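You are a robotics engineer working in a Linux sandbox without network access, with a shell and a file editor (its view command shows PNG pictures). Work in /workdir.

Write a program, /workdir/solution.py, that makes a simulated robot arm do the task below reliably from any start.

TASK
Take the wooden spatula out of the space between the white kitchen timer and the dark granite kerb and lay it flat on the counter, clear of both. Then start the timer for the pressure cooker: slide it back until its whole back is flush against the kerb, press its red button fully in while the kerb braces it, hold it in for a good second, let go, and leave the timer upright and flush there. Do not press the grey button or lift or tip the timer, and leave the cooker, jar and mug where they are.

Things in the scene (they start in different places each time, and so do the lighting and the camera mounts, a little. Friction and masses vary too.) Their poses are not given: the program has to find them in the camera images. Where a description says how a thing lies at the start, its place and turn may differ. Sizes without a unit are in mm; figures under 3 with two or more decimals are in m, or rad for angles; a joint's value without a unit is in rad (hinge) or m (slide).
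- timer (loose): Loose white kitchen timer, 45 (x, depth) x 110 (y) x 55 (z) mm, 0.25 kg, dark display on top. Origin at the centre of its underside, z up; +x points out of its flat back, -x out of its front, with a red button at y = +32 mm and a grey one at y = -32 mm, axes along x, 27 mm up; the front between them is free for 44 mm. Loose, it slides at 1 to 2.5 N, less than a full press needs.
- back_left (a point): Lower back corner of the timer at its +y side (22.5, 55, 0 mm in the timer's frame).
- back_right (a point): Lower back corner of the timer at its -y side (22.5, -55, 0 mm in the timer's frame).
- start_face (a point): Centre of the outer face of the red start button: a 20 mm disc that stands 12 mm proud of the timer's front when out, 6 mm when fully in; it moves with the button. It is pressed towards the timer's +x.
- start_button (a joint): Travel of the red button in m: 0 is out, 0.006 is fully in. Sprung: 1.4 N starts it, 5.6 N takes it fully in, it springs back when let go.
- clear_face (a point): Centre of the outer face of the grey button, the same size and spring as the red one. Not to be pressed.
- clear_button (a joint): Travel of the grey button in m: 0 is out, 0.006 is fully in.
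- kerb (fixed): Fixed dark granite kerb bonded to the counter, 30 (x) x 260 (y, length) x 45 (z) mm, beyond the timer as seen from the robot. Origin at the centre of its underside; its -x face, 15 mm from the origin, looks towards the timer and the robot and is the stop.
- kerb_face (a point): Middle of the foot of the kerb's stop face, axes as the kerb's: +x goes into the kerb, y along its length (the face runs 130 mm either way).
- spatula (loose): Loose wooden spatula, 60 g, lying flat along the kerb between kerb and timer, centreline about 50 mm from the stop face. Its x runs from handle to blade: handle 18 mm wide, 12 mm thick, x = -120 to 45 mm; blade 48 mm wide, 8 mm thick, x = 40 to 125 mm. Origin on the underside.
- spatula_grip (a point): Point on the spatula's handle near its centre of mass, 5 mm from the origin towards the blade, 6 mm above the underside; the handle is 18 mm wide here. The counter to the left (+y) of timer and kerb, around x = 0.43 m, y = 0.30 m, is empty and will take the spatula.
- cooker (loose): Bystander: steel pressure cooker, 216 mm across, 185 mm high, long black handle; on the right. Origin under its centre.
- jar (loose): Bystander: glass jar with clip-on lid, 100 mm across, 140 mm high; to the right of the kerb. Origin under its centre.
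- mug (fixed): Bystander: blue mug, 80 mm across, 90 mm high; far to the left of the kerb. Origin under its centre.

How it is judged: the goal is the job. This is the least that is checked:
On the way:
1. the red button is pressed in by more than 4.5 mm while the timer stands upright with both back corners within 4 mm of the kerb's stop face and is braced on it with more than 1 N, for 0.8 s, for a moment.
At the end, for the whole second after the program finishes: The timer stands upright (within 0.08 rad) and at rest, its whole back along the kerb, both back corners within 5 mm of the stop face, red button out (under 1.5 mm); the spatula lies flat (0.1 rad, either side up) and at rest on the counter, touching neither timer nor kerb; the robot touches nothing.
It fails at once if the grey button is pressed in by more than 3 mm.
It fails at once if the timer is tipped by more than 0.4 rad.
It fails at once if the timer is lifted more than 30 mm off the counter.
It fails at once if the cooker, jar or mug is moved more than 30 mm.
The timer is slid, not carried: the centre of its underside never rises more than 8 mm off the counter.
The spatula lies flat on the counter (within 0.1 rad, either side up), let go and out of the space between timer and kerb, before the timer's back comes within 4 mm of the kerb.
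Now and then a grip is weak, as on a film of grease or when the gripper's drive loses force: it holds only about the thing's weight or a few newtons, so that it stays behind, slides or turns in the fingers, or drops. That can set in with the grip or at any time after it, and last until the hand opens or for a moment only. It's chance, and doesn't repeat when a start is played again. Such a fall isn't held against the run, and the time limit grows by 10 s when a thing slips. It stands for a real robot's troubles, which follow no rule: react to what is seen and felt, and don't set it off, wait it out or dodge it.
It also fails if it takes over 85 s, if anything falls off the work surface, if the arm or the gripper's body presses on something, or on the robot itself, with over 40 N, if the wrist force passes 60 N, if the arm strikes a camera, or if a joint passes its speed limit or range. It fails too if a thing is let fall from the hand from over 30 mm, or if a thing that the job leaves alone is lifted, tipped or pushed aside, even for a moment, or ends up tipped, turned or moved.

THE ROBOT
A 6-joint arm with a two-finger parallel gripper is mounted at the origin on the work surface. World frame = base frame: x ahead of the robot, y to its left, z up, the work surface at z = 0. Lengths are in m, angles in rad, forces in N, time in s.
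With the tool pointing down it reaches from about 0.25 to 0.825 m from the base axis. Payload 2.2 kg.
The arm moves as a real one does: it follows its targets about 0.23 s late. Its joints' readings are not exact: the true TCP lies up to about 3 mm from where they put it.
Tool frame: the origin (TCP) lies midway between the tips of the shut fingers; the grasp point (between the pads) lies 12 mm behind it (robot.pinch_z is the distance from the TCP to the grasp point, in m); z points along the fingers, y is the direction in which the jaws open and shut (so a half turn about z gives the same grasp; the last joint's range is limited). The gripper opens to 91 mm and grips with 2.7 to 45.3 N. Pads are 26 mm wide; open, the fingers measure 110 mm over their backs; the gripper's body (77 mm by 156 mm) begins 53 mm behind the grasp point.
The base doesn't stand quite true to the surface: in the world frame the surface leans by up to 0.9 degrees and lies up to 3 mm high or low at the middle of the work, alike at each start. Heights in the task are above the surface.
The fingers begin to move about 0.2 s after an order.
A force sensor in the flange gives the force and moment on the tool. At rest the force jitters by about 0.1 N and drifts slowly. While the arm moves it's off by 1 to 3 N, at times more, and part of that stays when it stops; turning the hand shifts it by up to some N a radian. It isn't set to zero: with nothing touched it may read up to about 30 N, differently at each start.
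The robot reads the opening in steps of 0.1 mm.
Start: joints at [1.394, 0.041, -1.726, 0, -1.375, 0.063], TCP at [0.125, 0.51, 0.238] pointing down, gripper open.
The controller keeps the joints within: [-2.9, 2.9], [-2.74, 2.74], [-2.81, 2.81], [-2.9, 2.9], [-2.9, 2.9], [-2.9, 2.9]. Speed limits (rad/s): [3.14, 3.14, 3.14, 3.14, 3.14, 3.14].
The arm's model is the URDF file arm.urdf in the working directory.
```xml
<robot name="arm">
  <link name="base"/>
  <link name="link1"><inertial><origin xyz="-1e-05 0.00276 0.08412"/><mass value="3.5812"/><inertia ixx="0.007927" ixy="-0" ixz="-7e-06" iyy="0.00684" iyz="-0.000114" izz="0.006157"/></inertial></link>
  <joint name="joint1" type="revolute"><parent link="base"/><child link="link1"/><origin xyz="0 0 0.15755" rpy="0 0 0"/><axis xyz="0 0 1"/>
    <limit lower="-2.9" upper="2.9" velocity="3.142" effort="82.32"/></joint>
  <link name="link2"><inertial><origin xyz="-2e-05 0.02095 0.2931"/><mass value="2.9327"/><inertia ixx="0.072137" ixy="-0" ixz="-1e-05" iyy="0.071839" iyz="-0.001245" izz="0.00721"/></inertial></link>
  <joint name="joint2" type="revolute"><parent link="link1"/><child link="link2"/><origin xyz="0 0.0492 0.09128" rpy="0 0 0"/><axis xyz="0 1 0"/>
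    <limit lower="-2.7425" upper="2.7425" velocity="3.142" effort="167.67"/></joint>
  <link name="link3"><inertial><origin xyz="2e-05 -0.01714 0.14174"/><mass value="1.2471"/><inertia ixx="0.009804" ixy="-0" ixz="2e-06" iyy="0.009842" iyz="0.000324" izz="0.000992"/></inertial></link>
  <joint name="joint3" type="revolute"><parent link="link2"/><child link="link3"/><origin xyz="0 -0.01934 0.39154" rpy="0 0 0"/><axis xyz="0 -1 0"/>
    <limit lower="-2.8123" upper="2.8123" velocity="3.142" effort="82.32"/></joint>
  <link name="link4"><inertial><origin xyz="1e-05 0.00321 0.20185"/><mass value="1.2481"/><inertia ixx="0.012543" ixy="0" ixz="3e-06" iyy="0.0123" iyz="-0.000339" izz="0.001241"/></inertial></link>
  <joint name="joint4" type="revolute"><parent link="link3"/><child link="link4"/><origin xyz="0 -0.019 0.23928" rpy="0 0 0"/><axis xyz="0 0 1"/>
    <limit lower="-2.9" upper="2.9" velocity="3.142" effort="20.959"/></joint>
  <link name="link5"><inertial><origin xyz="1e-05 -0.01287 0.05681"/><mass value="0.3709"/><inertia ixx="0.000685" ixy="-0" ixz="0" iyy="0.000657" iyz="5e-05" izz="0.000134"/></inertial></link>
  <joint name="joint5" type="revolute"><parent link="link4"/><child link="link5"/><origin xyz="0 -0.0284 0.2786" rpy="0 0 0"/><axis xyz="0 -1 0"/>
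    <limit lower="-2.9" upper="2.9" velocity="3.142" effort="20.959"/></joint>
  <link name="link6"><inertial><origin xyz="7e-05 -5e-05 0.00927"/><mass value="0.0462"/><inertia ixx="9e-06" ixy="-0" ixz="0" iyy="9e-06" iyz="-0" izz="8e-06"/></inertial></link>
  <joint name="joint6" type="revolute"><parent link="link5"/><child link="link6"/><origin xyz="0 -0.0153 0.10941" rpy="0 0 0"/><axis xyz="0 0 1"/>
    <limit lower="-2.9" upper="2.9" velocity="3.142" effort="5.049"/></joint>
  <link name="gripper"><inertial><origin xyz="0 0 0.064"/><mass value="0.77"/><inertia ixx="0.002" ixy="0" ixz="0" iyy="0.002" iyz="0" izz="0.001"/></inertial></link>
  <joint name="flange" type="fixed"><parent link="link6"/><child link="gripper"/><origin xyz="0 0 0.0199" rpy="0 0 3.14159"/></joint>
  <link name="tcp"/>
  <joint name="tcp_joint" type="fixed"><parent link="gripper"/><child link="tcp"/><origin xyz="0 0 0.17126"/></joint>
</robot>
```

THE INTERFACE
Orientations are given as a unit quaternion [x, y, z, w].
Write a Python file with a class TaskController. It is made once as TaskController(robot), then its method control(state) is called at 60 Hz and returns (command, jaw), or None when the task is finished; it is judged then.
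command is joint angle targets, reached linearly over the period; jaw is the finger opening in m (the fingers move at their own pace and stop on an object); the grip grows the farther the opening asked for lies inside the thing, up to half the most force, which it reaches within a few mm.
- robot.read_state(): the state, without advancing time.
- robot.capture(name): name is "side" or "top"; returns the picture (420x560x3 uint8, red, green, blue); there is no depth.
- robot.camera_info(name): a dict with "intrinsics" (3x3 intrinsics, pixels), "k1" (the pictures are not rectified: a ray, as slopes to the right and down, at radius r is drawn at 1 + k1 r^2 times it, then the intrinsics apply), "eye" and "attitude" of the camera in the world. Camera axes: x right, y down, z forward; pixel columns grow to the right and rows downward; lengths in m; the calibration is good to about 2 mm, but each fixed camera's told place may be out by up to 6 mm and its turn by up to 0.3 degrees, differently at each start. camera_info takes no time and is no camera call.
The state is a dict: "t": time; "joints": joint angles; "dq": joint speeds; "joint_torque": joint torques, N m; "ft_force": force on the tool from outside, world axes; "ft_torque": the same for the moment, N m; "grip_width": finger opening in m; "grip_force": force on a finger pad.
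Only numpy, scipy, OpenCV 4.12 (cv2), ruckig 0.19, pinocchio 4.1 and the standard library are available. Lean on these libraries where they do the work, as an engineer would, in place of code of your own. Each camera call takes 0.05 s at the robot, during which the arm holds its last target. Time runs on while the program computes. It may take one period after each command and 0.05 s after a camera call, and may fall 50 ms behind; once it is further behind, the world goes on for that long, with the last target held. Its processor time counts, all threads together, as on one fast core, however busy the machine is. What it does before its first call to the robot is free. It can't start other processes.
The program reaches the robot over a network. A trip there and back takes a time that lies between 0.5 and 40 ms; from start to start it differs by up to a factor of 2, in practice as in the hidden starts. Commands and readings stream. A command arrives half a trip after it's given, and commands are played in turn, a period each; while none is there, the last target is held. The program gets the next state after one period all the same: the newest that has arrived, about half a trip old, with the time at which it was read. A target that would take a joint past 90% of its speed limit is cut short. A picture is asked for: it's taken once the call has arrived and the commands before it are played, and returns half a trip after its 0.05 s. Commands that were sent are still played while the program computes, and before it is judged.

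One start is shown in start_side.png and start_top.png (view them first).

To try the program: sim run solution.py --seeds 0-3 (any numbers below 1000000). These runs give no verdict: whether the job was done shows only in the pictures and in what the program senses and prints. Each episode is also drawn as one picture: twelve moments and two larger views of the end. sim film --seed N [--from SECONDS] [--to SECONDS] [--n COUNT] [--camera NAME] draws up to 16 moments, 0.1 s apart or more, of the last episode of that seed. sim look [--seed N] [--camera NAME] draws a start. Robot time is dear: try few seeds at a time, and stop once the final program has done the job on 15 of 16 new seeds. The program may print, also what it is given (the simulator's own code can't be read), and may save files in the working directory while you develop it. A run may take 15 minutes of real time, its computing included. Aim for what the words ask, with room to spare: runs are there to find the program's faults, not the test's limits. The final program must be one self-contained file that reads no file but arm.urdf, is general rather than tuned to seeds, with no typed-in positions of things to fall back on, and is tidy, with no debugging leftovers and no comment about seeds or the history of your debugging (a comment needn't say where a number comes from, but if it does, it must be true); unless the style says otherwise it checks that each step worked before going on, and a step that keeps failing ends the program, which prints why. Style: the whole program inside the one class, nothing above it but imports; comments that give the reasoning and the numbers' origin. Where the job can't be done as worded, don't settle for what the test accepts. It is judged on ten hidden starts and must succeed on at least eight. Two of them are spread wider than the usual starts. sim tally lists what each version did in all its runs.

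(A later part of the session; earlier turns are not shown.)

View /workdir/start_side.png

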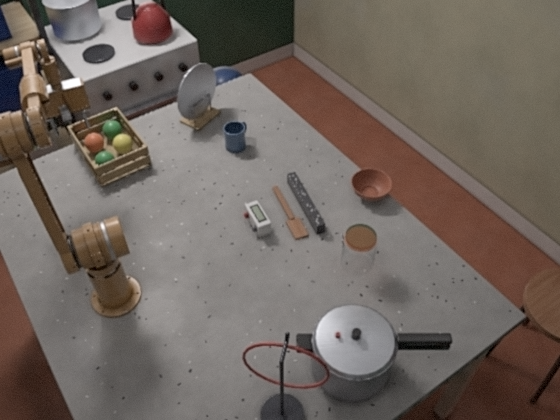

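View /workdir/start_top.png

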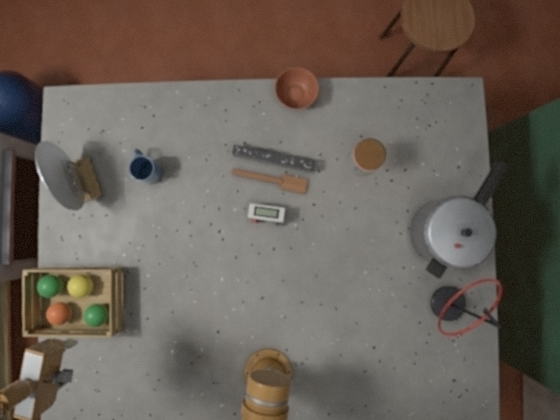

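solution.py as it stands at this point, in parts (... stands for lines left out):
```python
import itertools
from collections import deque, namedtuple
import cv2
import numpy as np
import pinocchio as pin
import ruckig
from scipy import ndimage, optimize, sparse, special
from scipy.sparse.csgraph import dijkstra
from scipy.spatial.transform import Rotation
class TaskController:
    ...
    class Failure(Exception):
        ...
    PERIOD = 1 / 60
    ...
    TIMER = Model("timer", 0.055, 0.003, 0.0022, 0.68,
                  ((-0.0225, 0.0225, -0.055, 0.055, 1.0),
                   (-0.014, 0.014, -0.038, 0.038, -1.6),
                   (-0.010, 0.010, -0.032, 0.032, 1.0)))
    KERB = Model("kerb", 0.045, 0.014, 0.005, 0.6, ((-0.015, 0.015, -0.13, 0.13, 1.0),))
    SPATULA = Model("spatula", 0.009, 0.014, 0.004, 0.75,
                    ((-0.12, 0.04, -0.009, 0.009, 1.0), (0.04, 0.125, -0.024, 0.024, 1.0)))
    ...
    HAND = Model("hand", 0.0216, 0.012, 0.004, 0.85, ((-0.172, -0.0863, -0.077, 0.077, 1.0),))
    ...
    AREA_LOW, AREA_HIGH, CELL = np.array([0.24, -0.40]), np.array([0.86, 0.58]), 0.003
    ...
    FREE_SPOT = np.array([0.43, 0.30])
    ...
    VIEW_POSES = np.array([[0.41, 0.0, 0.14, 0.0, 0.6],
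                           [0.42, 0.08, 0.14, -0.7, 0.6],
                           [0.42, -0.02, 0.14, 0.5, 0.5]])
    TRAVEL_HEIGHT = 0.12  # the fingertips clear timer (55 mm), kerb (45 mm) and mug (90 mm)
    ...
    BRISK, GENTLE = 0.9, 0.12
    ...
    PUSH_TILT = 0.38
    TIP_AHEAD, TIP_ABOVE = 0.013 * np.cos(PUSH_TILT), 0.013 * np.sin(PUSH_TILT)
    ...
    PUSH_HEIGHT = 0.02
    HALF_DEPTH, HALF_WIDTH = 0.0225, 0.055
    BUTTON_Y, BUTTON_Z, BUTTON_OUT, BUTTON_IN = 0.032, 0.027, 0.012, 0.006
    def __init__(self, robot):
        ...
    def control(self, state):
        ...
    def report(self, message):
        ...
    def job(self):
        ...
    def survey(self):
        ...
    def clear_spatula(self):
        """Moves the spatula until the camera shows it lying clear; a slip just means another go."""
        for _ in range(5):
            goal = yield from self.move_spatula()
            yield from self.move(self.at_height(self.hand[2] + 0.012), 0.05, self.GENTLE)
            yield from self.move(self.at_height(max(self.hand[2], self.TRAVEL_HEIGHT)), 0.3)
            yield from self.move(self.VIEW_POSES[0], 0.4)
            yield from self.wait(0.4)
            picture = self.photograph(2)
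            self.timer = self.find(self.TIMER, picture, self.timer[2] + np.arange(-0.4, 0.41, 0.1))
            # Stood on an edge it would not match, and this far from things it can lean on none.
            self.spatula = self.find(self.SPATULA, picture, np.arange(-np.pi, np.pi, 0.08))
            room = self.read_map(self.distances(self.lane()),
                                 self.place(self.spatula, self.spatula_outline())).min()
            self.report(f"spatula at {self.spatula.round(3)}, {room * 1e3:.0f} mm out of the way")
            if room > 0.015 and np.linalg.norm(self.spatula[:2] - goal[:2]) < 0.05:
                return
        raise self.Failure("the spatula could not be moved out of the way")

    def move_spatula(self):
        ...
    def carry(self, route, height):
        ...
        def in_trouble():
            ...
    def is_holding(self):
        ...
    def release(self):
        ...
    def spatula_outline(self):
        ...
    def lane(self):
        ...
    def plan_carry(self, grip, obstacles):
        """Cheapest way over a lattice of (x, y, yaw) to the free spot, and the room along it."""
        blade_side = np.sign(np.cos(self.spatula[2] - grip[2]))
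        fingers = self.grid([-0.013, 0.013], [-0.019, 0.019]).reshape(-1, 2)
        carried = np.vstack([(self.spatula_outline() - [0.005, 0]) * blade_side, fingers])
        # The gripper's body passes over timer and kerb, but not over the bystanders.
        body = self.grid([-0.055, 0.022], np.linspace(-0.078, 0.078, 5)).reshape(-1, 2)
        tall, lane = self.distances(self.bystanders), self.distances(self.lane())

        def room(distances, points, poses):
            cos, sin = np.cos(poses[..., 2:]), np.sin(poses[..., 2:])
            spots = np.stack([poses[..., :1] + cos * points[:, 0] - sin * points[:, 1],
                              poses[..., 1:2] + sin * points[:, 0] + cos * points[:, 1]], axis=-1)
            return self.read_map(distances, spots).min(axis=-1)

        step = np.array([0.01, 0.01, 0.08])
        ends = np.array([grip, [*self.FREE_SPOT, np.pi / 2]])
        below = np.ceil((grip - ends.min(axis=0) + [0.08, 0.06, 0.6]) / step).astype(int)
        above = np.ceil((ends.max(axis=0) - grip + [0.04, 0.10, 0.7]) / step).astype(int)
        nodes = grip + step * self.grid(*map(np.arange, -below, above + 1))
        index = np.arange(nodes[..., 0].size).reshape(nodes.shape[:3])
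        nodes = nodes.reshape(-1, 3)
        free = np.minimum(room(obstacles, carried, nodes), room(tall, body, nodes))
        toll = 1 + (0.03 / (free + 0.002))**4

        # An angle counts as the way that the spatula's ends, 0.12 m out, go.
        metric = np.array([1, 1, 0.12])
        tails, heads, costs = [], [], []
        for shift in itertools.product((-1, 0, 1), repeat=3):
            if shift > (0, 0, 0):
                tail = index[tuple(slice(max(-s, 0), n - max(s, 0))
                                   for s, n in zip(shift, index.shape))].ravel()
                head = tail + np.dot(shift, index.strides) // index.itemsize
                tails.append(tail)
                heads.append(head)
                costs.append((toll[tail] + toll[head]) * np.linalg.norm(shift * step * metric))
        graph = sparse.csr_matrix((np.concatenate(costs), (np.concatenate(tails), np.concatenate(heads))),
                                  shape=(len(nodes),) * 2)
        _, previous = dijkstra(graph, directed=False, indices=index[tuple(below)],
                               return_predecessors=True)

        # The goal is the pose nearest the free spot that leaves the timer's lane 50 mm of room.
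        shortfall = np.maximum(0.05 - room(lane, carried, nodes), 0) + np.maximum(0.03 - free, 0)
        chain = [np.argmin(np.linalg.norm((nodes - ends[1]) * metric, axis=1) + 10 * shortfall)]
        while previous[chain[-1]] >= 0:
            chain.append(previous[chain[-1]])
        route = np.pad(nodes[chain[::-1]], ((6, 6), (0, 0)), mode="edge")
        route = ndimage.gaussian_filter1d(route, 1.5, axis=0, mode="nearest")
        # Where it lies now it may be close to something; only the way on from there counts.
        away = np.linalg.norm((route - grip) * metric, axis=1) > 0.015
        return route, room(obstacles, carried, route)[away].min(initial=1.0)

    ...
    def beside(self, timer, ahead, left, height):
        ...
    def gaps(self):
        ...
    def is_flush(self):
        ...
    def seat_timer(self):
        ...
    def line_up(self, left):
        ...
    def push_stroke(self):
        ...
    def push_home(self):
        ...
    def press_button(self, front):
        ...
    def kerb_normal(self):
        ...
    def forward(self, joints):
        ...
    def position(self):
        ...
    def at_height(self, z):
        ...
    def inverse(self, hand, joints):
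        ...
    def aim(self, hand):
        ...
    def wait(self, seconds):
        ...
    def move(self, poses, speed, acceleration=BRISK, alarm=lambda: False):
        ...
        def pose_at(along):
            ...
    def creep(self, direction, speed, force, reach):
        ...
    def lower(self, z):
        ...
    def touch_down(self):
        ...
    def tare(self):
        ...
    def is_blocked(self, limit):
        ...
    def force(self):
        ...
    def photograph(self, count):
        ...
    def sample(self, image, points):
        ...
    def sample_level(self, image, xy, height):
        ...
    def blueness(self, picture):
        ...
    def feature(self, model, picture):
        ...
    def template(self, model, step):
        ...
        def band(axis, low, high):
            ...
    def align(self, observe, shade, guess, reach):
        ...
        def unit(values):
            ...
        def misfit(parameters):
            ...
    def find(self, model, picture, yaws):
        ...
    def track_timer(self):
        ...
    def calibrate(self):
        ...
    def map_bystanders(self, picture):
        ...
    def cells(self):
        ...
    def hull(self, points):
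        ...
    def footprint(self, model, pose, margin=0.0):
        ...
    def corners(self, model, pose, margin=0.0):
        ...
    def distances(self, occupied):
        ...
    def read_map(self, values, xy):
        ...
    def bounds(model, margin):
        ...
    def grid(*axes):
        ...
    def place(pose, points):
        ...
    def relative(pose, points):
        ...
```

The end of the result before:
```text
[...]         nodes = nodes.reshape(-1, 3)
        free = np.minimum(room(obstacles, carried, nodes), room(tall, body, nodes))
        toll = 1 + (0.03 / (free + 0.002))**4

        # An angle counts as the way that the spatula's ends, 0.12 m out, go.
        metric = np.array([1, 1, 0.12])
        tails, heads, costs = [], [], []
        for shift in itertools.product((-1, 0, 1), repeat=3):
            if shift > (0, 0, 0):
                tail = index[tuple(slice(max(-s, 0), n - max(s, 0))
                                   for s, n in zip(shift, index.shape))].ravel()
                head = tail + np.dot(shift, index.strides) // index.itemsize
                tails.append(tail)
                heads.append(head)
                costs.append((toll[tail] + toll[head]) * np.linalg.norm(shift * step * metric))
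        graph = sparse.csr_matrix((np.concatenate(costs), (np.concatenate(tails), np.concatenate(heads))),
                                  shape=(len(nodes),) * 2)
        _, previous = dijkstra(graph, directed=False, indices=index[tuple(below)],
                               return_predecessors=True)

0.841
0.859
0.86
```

```bash
cd /workdir; python - <<'E'
s=open('solution.py').read()
def rep(a,b,n=1):
    global s
    assert s.count(a)==n,(a,s.count(a)); s=s.replace(a,b)
rep('''        graph = sparse.csr_matrix((np.concatenate(costs), (np.concatenate(tails), np.concatenate(heads))),
                                  shape=(len(nodes),) * 2)
''','''        costs, tails, heads = map(np.concatenate, (costs, tails, heads))
        graph = sparse.csr_matrix((costs, (tails, heads)), shape=(len(nodes),) * 2)
''')
rep('''            # Stood on an edge it would not match, and this far from things it can lean on none.
''','''            # It lies flat if its full outline shows and nothing is near enough to lean on.
''')
open('solution.py','w').write(s)
import numpy as np
np.set_printoptions(suppress=True,precision=0)
from solution import TaskController as T
class R:
    def camera_info(s,n): return {}
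    def read_state(s): return dict(joints=[1.394, 0.041, -1.726, 0, -1.375, 0.063],t=0)
c=T(R())
def mv(p,v):
    Q=np.array([c.joints]+[c.joints.copy() for _ in c.move(p,v)]+[c.joints]);print(len(Q),(abs(np.diff(Q,axis=0)).max(0)*60/3.14*100))
for v in c.VIEW_POSES: mv(v,.4)
mv(c.hand,.1);mv(c.VIEW_POSES[0],.4);mv([.35,.1,.078,-.55,.38],.25)
E
sim run solution.py --seeds 1000-1007
```

```text
142 [31. 26. 27.  4. 21. 10.]
106 [16. 12.  8. 28. 10. 48.]
148 [16. 12.  8. 27. 11. 50.]
3 [0. 0. 0. 0. 0. 0.]
76 [15. 10.  8. 28.  9. 49.]
95 [19. 10.  5. 24.  9. 46.]
seed 1000: ran (51.94 s, 1.77 s of it while the program computed)
  peaks (forces smoothed over 0.04 s; joint_speed as a share of its limit): {'wrist_N': 11.4, 'joint_speed': 0.37}
  printed:
      3.1 s  camera offset [0.9 2.2] mm, match 0.98
      3.1 s  timer [ 0.475  0.106 -0.052], kerb [ 0.649  0.094 -0.181], spatula [ 0.59   0.125 -1.778]
     24.5 s  spatula at [ 0.43   0.333 -1.534], 48 mm out of the way
     41.9 s  timer's back corners [-2.1 -1.7] mm from the kerb, -9 mm from its middle
     48.7 s  red button held 1.5 s at 10.1 N, 6.0 mm proud of the front
     50.5 s  timer's back corners [-2.  -1.9] mm from the kerb, -10 mm from its middle
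     50.5 s  done: the timer is started and stands flush against the kerb
seed 1001: ran (58.53 s, 2.1 s of it while the program computed)
  peaks (forces smoothed over 0.04 s; joint_speed as a share of its limit): {'wrist_N': 12.62, 'joint_speed': 0.42}
  printed:
      3.1 s  camera offset [-0.1 -3.9] mm, match 0.98
      3.1 s  timer [ 0.4   -0.244  0.009], kerb [ 0.58  -0.18   0.218], spatula [ 0.518 -0.22  -1.309]
     27.6 s  spatula at [ 0.429  0.296 -1.541], 238 mm out of the way
     48.4 s  timer's back corners [-0.3  0.7] mm from the kerb, -28 mm from its middle
     55.2 s  red button held 1.5 s at 10.7 N, 5.6 mm proud of the front
     57.1 s  timer's back corners [-0.2  0.8] mm from the kerb, -29 mm from its middle
     57.1 s  done: the timer is started and stands flush against the kerb
seed 1002: ran (52.91 s, 1.93 s of it while the program computed)
  peaks (forces smoothed over 0.04 s; joint_speed as a share of its limit): {'wrist_N': 12.41, 'joint_speed': 0.4}
  printed:
      3.1 s  camera offset [ 1.1 -4.6] mm, match 0.98
      3.1 s  timer [ 0.46  -0.048 -0.258], kerb [ 0.642 -0.058 -0.061], spatula [ 0.576 -0.065 -1.646]
     25.4 s  spatula at [ 0.423  0.303 -1.548], 100 mm out of the way
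     42.7 s  timer's back corners [-0.3  0.6] mm from the kerb, -11 mm from its middle
     49.6 s  red button held 1.5 s at 9.8 N, 5.6 mm proud of the front
     51.5 s  timer's back corners [-0.2  0.4] mm from the kerb, -11 mm from its middle
     51.5 s  done: the timer is started and stands flush against the kerb
seed 1003: ran (52.63 s, 2.43 s of it while the program computed)
  peaks (forces smoothed over 0.04 s; joint_speed as a share of its limit): {'wrist_N': 12.67, 'joint_speed': 0.4}
  printed:
      3.1 s  camera offset [1.1 2.2] mm, match 0.98
      3.1 s  timer [ 0.533 -0.013  0.143], kerb [ 0.702 -0.009  0.107], spatula [ 0.637 -0.006 -1.51 ]
     25.7 s  spatula at [ 0.427  0.3   -1.586], 115 mm out of the way
     42.3 s  timer's back corners [-0.   1.4] mm from the kerb, 15 mm from its middle
     49.3 s  red button held 1.5 s at 9.9 N, 5.4 mm proud of the front
     51.2 s  timer's back corners [-0.1  1.4] mm from the kerb, 15 mm from its middle
     51.2 s  done: the timer is started and stands flush against the kerb
seed 1004: ran (53.39 s, 1.75 s of it while the program computed)
  peaks (forces smoothed over 0.04 s; joint_speed as a share of its limit): {'wrist_N': 12.62, 'joint_speed': 0.4}
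  printed:
      3.1 s  camera offset [-3.4 -7.4] mm, match 0.98
      3.1 s  timer [ 0.498 -0.073 -0.045], kerb [ 0.667 -0.103 -0.074], spatula [ 0.601 -0.083 -1.67 ]
     25.3 s  spatula at [ 0.428  0.303 -1.574], 160 mm out of the way
     43.2 s  timer's back corners [-1.3 -0.3] mm from the kerb, 18 mm from its middle
     50.0 s  red button held 1.5 s at 10.0 N, 5.8 mm proud of the front
     51.9 s  timer's back corners [-1.3 -0.3] mm from the kerb, 18 mm from its middle
     51.9 s  done: the timer is started and stands flush against the kerb
seed 1005: ran (52.86 s, 2.3 s of it while the program computed)
  peaks (forces smoothed over 0.04 s; joint_speed as a share of its limit): {'wrist_N': 12.03, 'joint_speed': 0.39}
  printed:
      3.1 s  camera offset [-6. -5.] mm, match 0.98
      3.1 s  timer [0.45  0.097 0.081], kerb [0.617 0.084 0.079], spatula [ 0.552  0.066 -1.52 ]
     25.3 s  spatula at [ 0.411  0.323 -1.75 ], 47 mm out of the way
     42.6 s  timer's back corners [1.2 1. ] mm from the kerb, 20 mm from its middle
     49.5 s  red button held 1.5 s at 10.0 N, 6.0 mm proud of the front
     51.4 s  timer's back corners [1.  0.9] mm from the kerb, 19 mm from its middle
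     51.4 s  done: the timer is started and stands flush against the kerb
seed 1006: ran (52.7 s, 1.77 s of it while the program computed)
  peaks (forces smoothed over 0.04 s; joint_speed as a share of its limit): {'wrist_N': 11.86, 'joint_speed': 0.4}
  printed:
      3.1 s  camera offset [-3.8 -0.5] mm, match 0.98
      3.1 s  timer [ 0.496 -0.042 -0.223], kerb [ 0.66  -0.055 -0.155], spatula [ 0.597 -0.049 -1.702]
     25.5 s  spatula at [ 0.425  0.298 -1.535], 115 mm out of the way
     42.5 s  timer's back corners [-2.8 -2.4] mm from the kerb, -14 mm from its middle
     49.4 s  red button held 1.5 s at 9.8 N, 5.8 mm proud of the front
     51.3 s  timer's back corners [-2.7 -2.6] mm from the kerb, -16 mm from its middle
     51.3 s  done: the timer is started and stands flush against the kerb
seed 1007: ran (57.82 s, 2.08 s of it while the program computed)
  peaks (forces smoothed over 0.04 s; joint_speed as a share of its limit): {'wrist_N': 11.48, 'joint_speed': 0.38}
  printed:
      3.1 s  camera offset [-5.3 -3.4] mm, match 0.98
      3.1 s  timer [ 0.508  0.214 -0.326], kerb [ 0.672  0.16  -0.16 ], spatula [ 0.604  0.145 -1.751]
     27.6 s  spatula at [ 0.372  0.312 -1.817], 51 mm out of the way
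     47.4 s  timer's back corners [-3.5 -1.6] mm from the kerb, 18 mm from its middle
     54.4 s  red button held 1.5 s at 9.8 N, 5.2 mm proud of the front
     56.3 s  timer's back corners [-3.3 -1.9] mm from the kerb, 18 mm from its middle
     56.3 s  done: the timer is started and stands flush against the kerb
seed 1000 drawn, picture: /workdir/pics/film_25_1000.png
seed 1001 drawn, picture: /workdir/pics/film_25_1001.png
seed 1002 drawn, picture: /workdir/pics/film_25_1002.png
seed 1003 drawn, picture: /workdir/pics/film_25_1003.png
seed 1004 drawn, picture: /workdir/pics/film_25_1004.png
seed 1005 drawn, picture: /workdir/pics/film_25_1005.png
seed 1006 drawn, picture: /workdir/pics/film_25_1006.png
seed 1007 drawn, picture: /workdir/pics/film_25_1007.png
8 run
```

View /workdir/pics/film_25_1001.png

View /workdir/pics/film_25_1007.png

```bash
cd /workdir; sim run solution.py --seeds 1008-1015; sim tally
```

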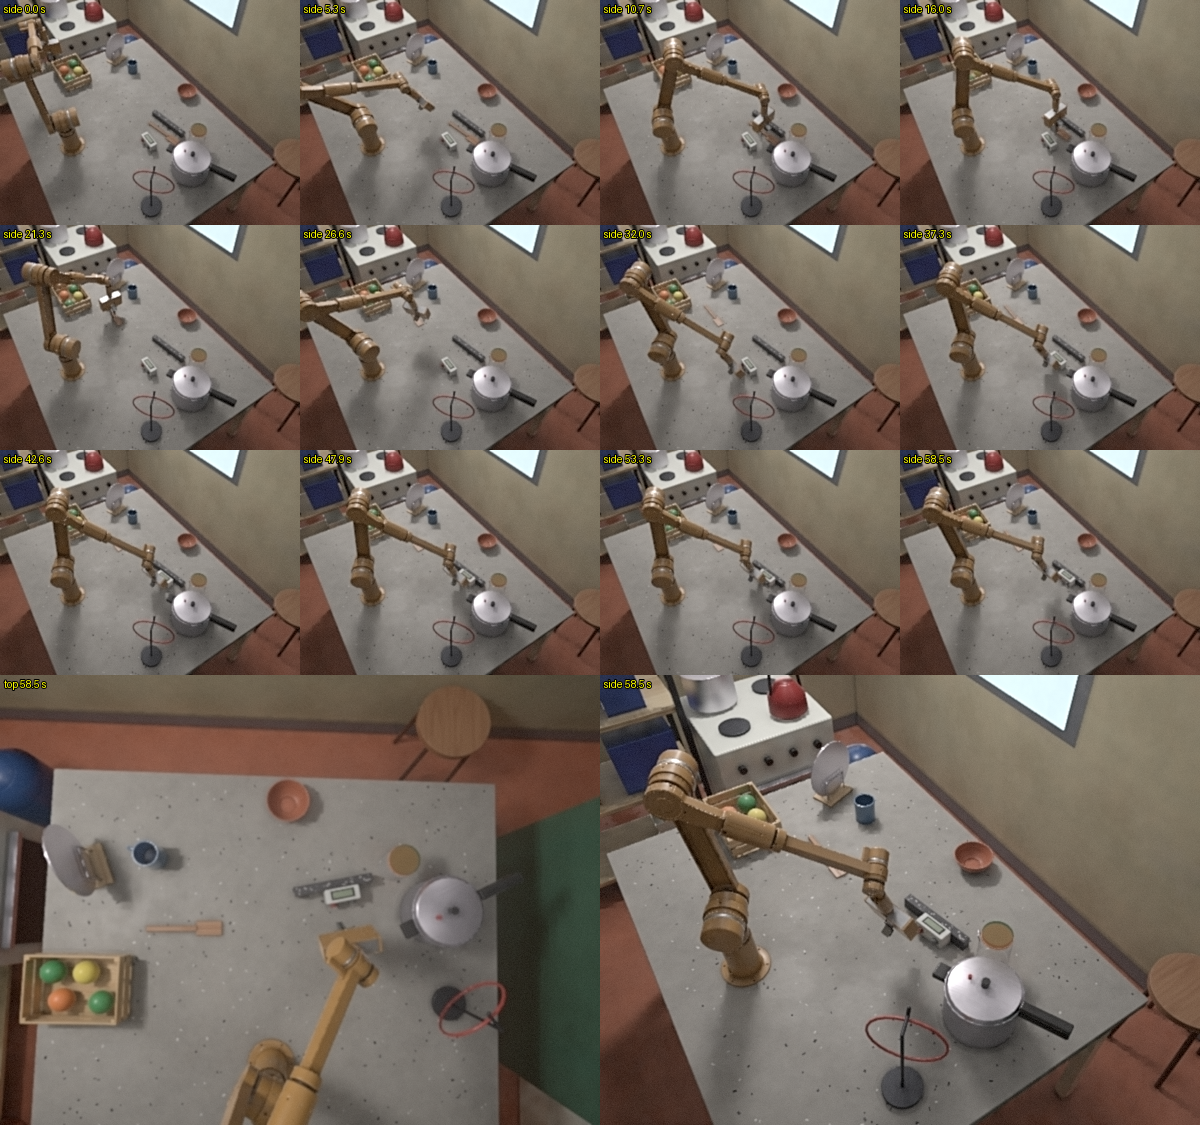

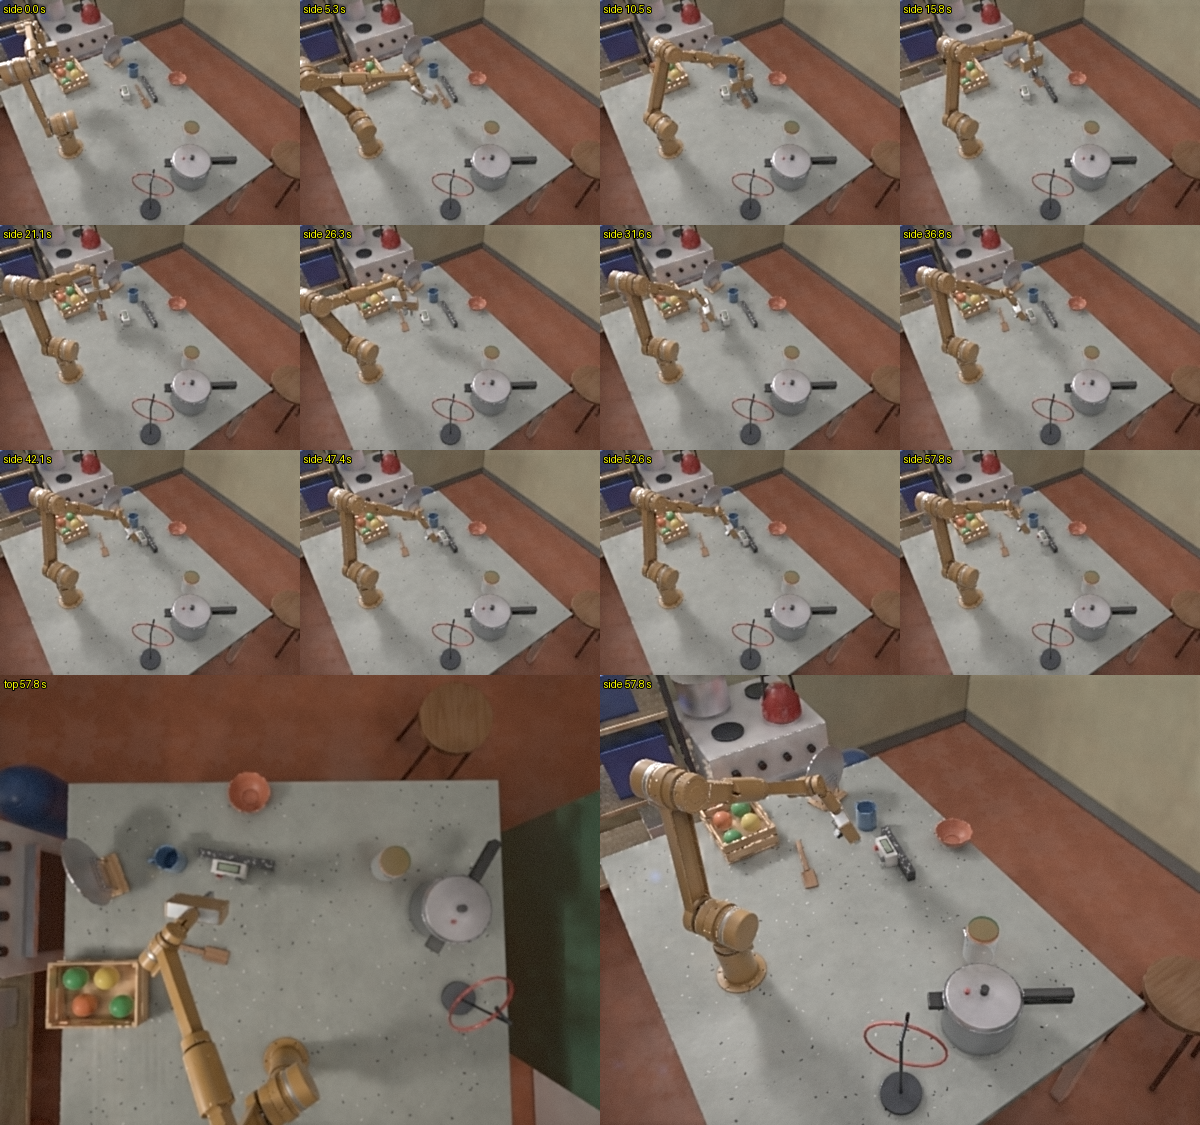

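```text
seed 1008: ran (53.66 s, 2.29 s of it while the program computed)
  peaks (forces smoothed over 0.04 s; joint_speed as a share of its limit): {'wrist_N': 12.61, 'joint_speed': 0.4}
  printed:
      3.1 s  camera offset [5.8 1.2] mm, match 0.98
      3.1 s  timer [0.453 0.108 0.049], kerb [0.612 0.136 0.298], spatula [ 0.55   0.106 -1.307]
     25.3 s  spatula at [ 0.381  0.312 -1.856], 49 mm out of the way
     43.4 s  timer's back corners [-1.2 -0.2] mm from the kerb, 7 mm from its middle
     50.3 s  red button held 1.5 s at 9.9 N, 5.5 mm proud of the front
     52.2 s  timer's back corners [-1.2 -0.3] mm from the kerb, 6 mm from its middle
     52.2 s  done: the timer is started and stands flush against the kerb
seed 1009: ran (53.57 s, 2.12 s of it while the program computed)
  peaks (forces smoothed over 0.04 s; joint_speed as a share of its limit): {'wrist_N': 11.56, 'joint_speed': 0.39}
  printed:
      3.1 s  camera offset [-4.9 -3.6] mm, match 0.98
      3.1 s  timer [ 0.514  0.083 -0.125], kerb [ 0.676  0.056 -0.118], spatula [ 0.606  0.042 -1.744]
     26.0 s  spatula at [ 0.424  0.299 -1.576], 51 mm out of the way
     43.3 s  timer's back corners [-2.4 -1. ] mm from the kerb, 8 mm from its middle
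     50.2 s  red button held 1.5 s at 9.9 N, 5.4 mm proud of the front
     52.1 s  timer's back corners [-2.4 -1. ] mm from the kerb, 7 mm from its middle
     52.1 s  done: the timer is started and stands flush against the kerb
seed 1010: ran (52.73 s, 2.37 s of it while the program computed)
  peaks (forces smoothed over 0.04 s; joint_speed as a share of its limit): {'wrist_N': 12.66, 'joint_speed': 0.4}
  printed:
      3.1 s  camera offset [-4.2  1.7] mm, match 0.98
      3.1 s  timer [0.469 0.025 0.316], kerb [0.631 0.062 0.293], spatula [ 0.562  0.045 -1.241]
     24.9 s  spatula at [ 0.413  0.311 -1.634], 48 mm out of the way
     42.4 s  timer's back corners [0.3 1.2] mm from the kerb, 14 mm from its middle
     49.4 s  red button held 1.5 s at 10.2 N, 5.6 mm proud of the front
     51.2 s  timer's back corners [0.3 1.3] mm from the kerb, 14 mm from its middle
     51.2 s  done: the timer is started and stands flush against the kerb
seed 1011: ran (53.47 s, 1.73 s of it while the program computed)
  peaks (forces smoothed over 0.04 s; joint_speed as a share of its limit): {'wrist_N': 10.95, 'joint_speed': 0.37}
  printed:
      3.1 s  camera offset [4.6 0.7] mm, match 0.98
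      3.1 s  timer [ 0.472  0.112 -0.008], kerb [ 0.655  0.073 -0.255], spatula [ 0.596  0.086 -1.842]
     25.0 s  spatula at [ 0.406  0.333 -1.598], 47 mm out of the way
     43.4 s  timer's back corners [-1.7 -2. ] mm from the kerb, 11 mm from its middle
     50.2 s  red button held 1.5 s at 9.6 N, 6.1 mm proud of the front
     52.0 s  timer's back corners [-1.5 -2.3] mm from the kerb, 11 mm from its middle
     52.0 s  done: the timer is started and stands flush against the kerb
seed 1012: ran (52.03 s, 2.25 s of it while the program computed)
  peaks (forces smoothed over 0.04 s; joint_speed as a share of its limit): {'wrist_N': 12.44, 'joint_speed': 0.4}
  printed:
      3.1 s  camera offset [5.1 1.4] mm, match 0.98
      3.1 s  timer [0.461 0.022 0.037], kerb [0.634 0.051 0.212], spatula [ 0.571  0.047 -1.389]
     24.9 s  spatula at [ 0.433  0.325 -1.549], 52 mm out of the way
     41.9 s  timer's back corners [-1.  -0.9] mm from the kerb, -2 mm from its middle
     48.8 s  red button held 1.5 s at 10.1 N, 5.9 mm proud of the front
     50.6 s  timer's back corners [-0.9 -1. ] mm from the kerb, -1 mm from its middle
     50.6 s  done: the timer is started and stands flush against the kerb
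seed 1013: ran (54.23 s, 2.31 s of it while the program computed)
  peaks (forces smoothed over 0.04 s; joint_speed as a share of its limit): {'wrist_N': 11.89, 'joint_speed': 0.41}
  printed:
      3.1 s  camera offset [-3.2  3.5] mm, match 0.98
      3.1 s  timer [ 0.492 -0.181  0.004], kerb [ 0.663 -0.165 -0.031], spatula [ 0.597 -0.167 -1.646]
     26.7 s  spatula at [ 0.426  0.301 -1.559], 218 mm out of the way
     44.0 s  timer's back corners [-0.1  0.2] mm from the kerb, -17 mm from its middle
     50.9 s  red button held 1.5 s at 9.7 N, 5.8 mm proud of the front
     52.8 s  timer's back corners [-0.   0.1] mm from the kerb, -16 mm from its middle
     52.8 s  done: the timer is started and stands flush against the kerb
seed 1014: ran (53.93 s, 2.3 s of it while the program computed)
  peaks (forces smoothed over 0.04 s; joint_speed as a share of its limit): {'wrist_N': 11.15, 'joint_speed': 0.41}
  printed:
      3.1 s  camera offset [-3.   2.3] mm, match 0.98
      3.1 s  timer [ 0.553 -0.097  0.371], kerb [ 0.715 -0.028  0.308], spatula [ 0.651 -0.046 -1.26 ]
     26.4 s  spatula at [ 0.431  0.3   -1.562], 146 mm out of the way
     43.5 s  timer's back corners [-1.   0.5] mm from the kerb, -10 mm from its middle
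     50.5 s  red button held 1.5 s at 9.9 N, 5.3 mm proud of the front
     52.4 s  timer's back corners [-1.   0.3] mm from the kerb, -9 mm from its middle
     52.4 s  done: the timer is started and stands flush against the kerb
seed 1015: ran (57.29 s, 2.75 s of it while the program computed)
  peaks (forces smoothed over 0.04 s; joint_speed as a share of its limit): {'wrist_N': 11.3, 'joint_speed': 0.39}
  printed:
      3.1 s  camera offset [-5.7  4.4] mm, match 0.98
      3.1 s  timer [ 0.51  -0.065 -0.145], kerb [ 0.698 -0.089 -0.237], spatula [ 0.633 -0.085 -1.863]
     26.1 s  spatula at [ 0.431  0.302 -1.535], 143 mm out of the way
     47.1 s  timer's back corners [-3. -2.] mm from the kerb, -15 mm from its middle
     54.0 s  red button held 1.5 s at 10.0 N, 5.6 mm proud of the front
     55.9 s  timer's back corners [-2.7 -2.3] mm from the kerb, -16 mm from its middle
     55.9 s  done: the timer is started and stands flush against the kerb
seed 1008 drawn, picture: /workdir/pics/film_33_1008.png
seed 1009 drawn, picture: /workdir/pics/film_33_1009.png
seed 1010 drawn, picture: /workdir/pics/film_33_1010.png
seed 1011 drawn, picture: /workdir/pics/film_33_1011.png
seed 1012 drawn, picture: /workdir/pics/film_33_1012.png
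seed 1013 drawn, picture: /workdir/pics/film_33_1013.png
seed 1014 drawn, picture: /workdir/pics/film_33_1014.png
seed 1015 drawn, picture: /workdir/pics/film_33_1015.png
8 run
version 1, probe.py: 4 runs, on seeds 0-3; peak wrist force 0 N, highest fall 0 mm, largest shift of a thing to be left alone 0 mm
version 2, probe2.py: 1 runs, on seeds 0; peak wrist force 29 N, highest fall 0 mm, largest shift of a thing to be left alone 0 mm
version 3, probe3.py: 1 runs, on seeds 1; peak wrist force 1 N, highest fall 0 mm, largest shift of a thing to be left alone 0 mm
version 4, dev.py: 2 runs, on seeds 0-1; peak wrist force 64 N, highest fall 0 mm, largest shift of a thing to be left alone 0 mm
version 5, dev.py: 4 runs, on seeds 1-4; peak wrist force 13 N, highest fall 0 mm, largest shift of a thing to be left alone 0 mm
version 6, dev.py: 4 runs, on seeds 119,129,157,161; peak wrist force 13 N, highest fall 0 mm, largest shift of a thing to be left alone 0 mm
version 7, dev2.py: 1 runs, on seeds 2; peak wrist force 17 N, highest fall 9 mm, largest shift of a thing to be left alone 0 mm
version 8, solution.py as it stands: 16 runs, on seeds 1000-1015; peak wrist force 13 N, highest fall 0 mm, largest shift of a thing to be left alone 0 mm
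```

```bash
cd /workdir; python - <<'E'
import cv2,glob,numpy as np,pickle
ims=[cv2.resize(cv2.imread(f)[800:1000,110:430],None,fx=1.5,fy=1.5,interpolation=cv2.INTER_CUBIC) for f in sorted(glob.glob('pics/film_*_10??.png'),key=lambda f:f[-8:])]
cv2.imwrite('m.png',np.vstack([np.hstack(ims[i:i+4]) for i in range(0,16,4)]))
from solution import TaskController as T
d=pickle.load(open('data/r_659378.pkl','rb'))
class R:
    def camera_info(s,n): return d['cam']
    def read_state(s): return dict(joints=[1.394, 0.041, -1.726, 0, -1.375, 0.063],t=0)
c=T(R());p=d['pics'][0][1].astype(float)
c.timer=c.find(c.TIMER,p,np.arange(-1,1,.1));c.kerb=d['kerb'];c.spatula=c.find(c.SPATULA,p,np.arange(-3.14,3.14,.08));c.bystanders=c.map_bystanders(p)
c.steps=c.move_spatula();t=0
while True:
    z=c.hand[2];w=c.jaw if (c.jaw>.018 or z>.013) else .018
    r=c.control(dict(t=t,joints=c.joints,ft_force=[0,0,max(0,.002-z)*17000],grip_width=w));t+=1/60
    if r is None: break
print('stub ended',round(t,1),c.hand.round(3),c.jaw)
E
mkdir -p scratch; mv probe*.py dev*.py tail.py see.py v2.py h.py tm.py off.py showrun.py viz.py data scratch/; rm -rf __pycache__; grep -n -i "seed\|debug" solution.py; ls
```

View /workdir/m.png

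```text
  7.6 s  the spatula slipped or caught on something
stub ended 8.3 [0.595 0.006 0.013 1.29  0.   ] 0.034
arm.urdf
m.png
pics
scratch
solution.py
start_side.png
start_top.png
```

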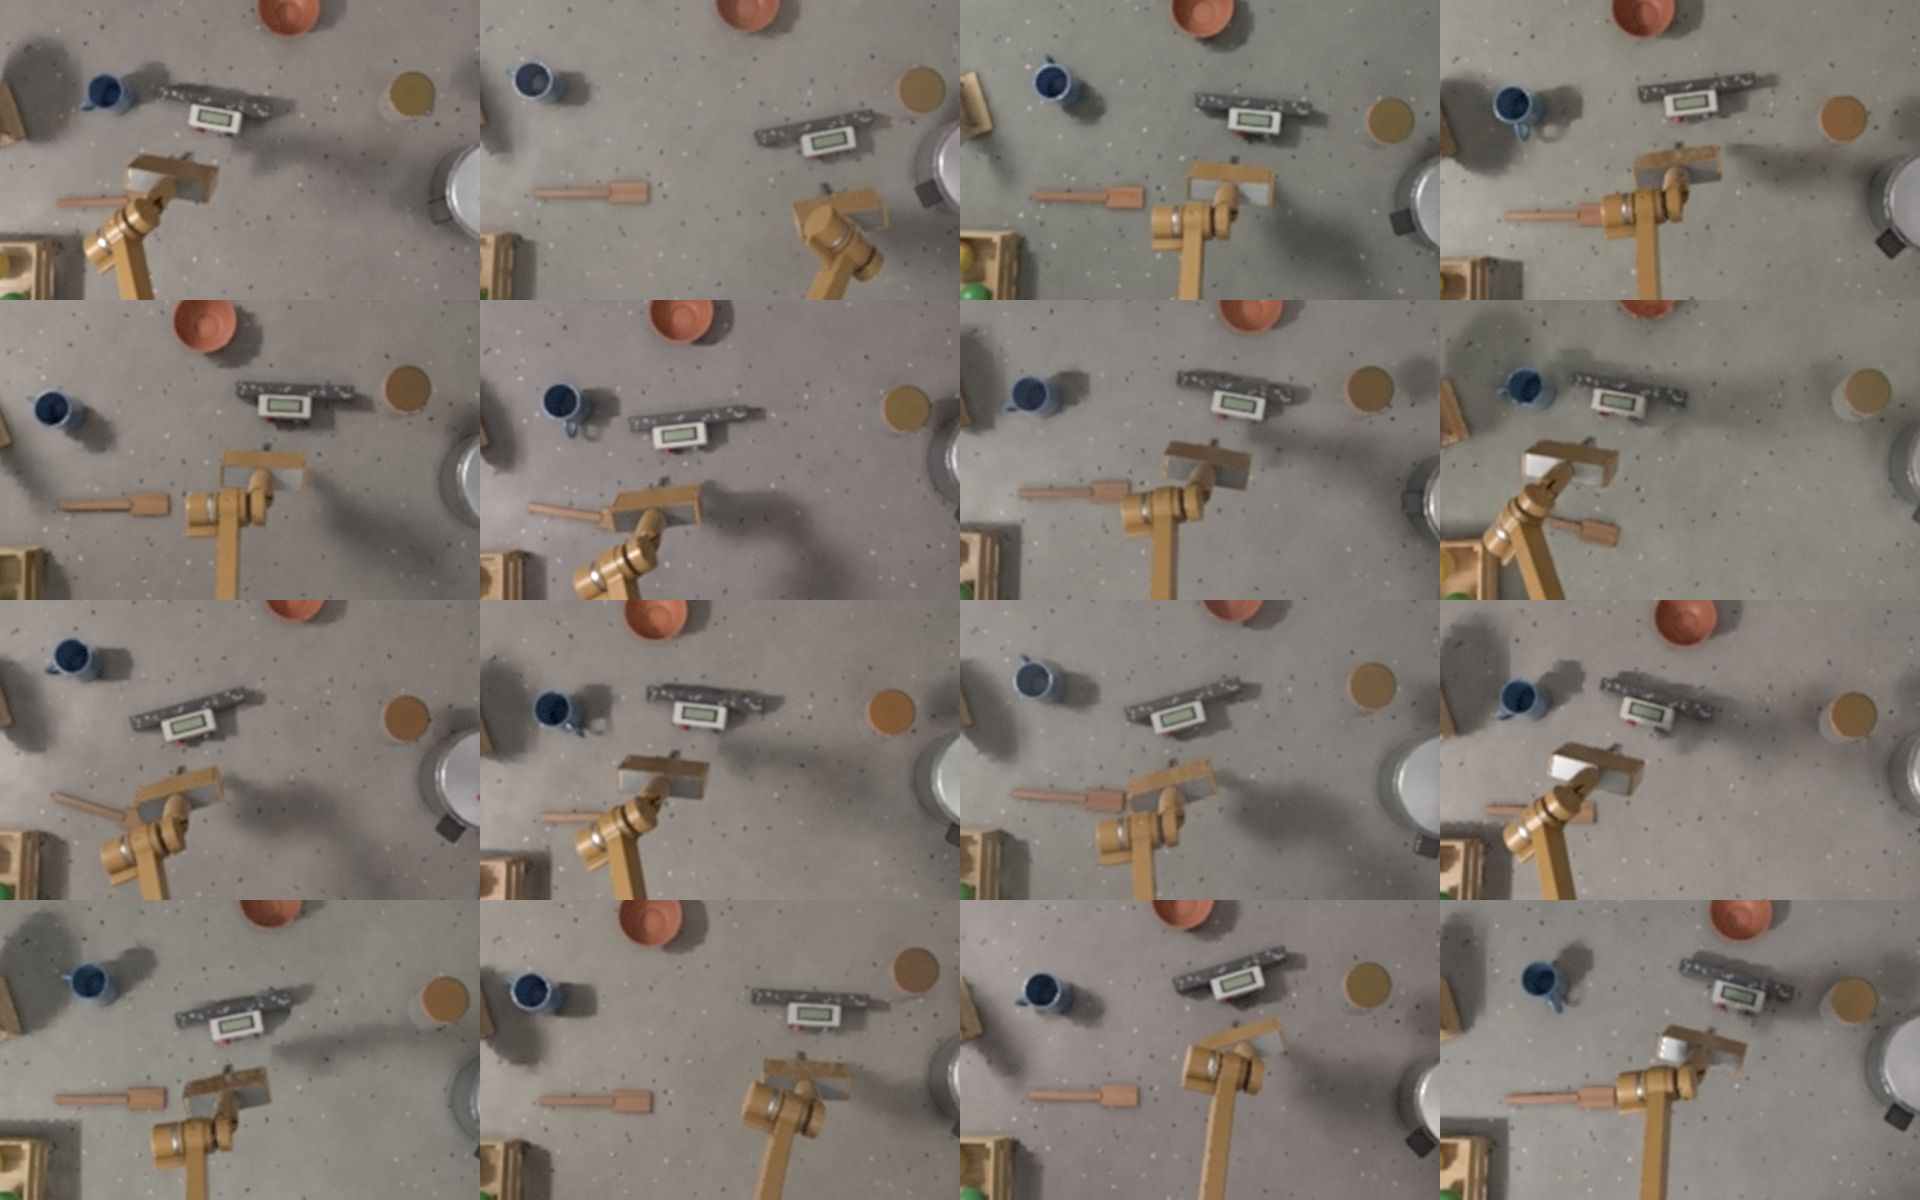

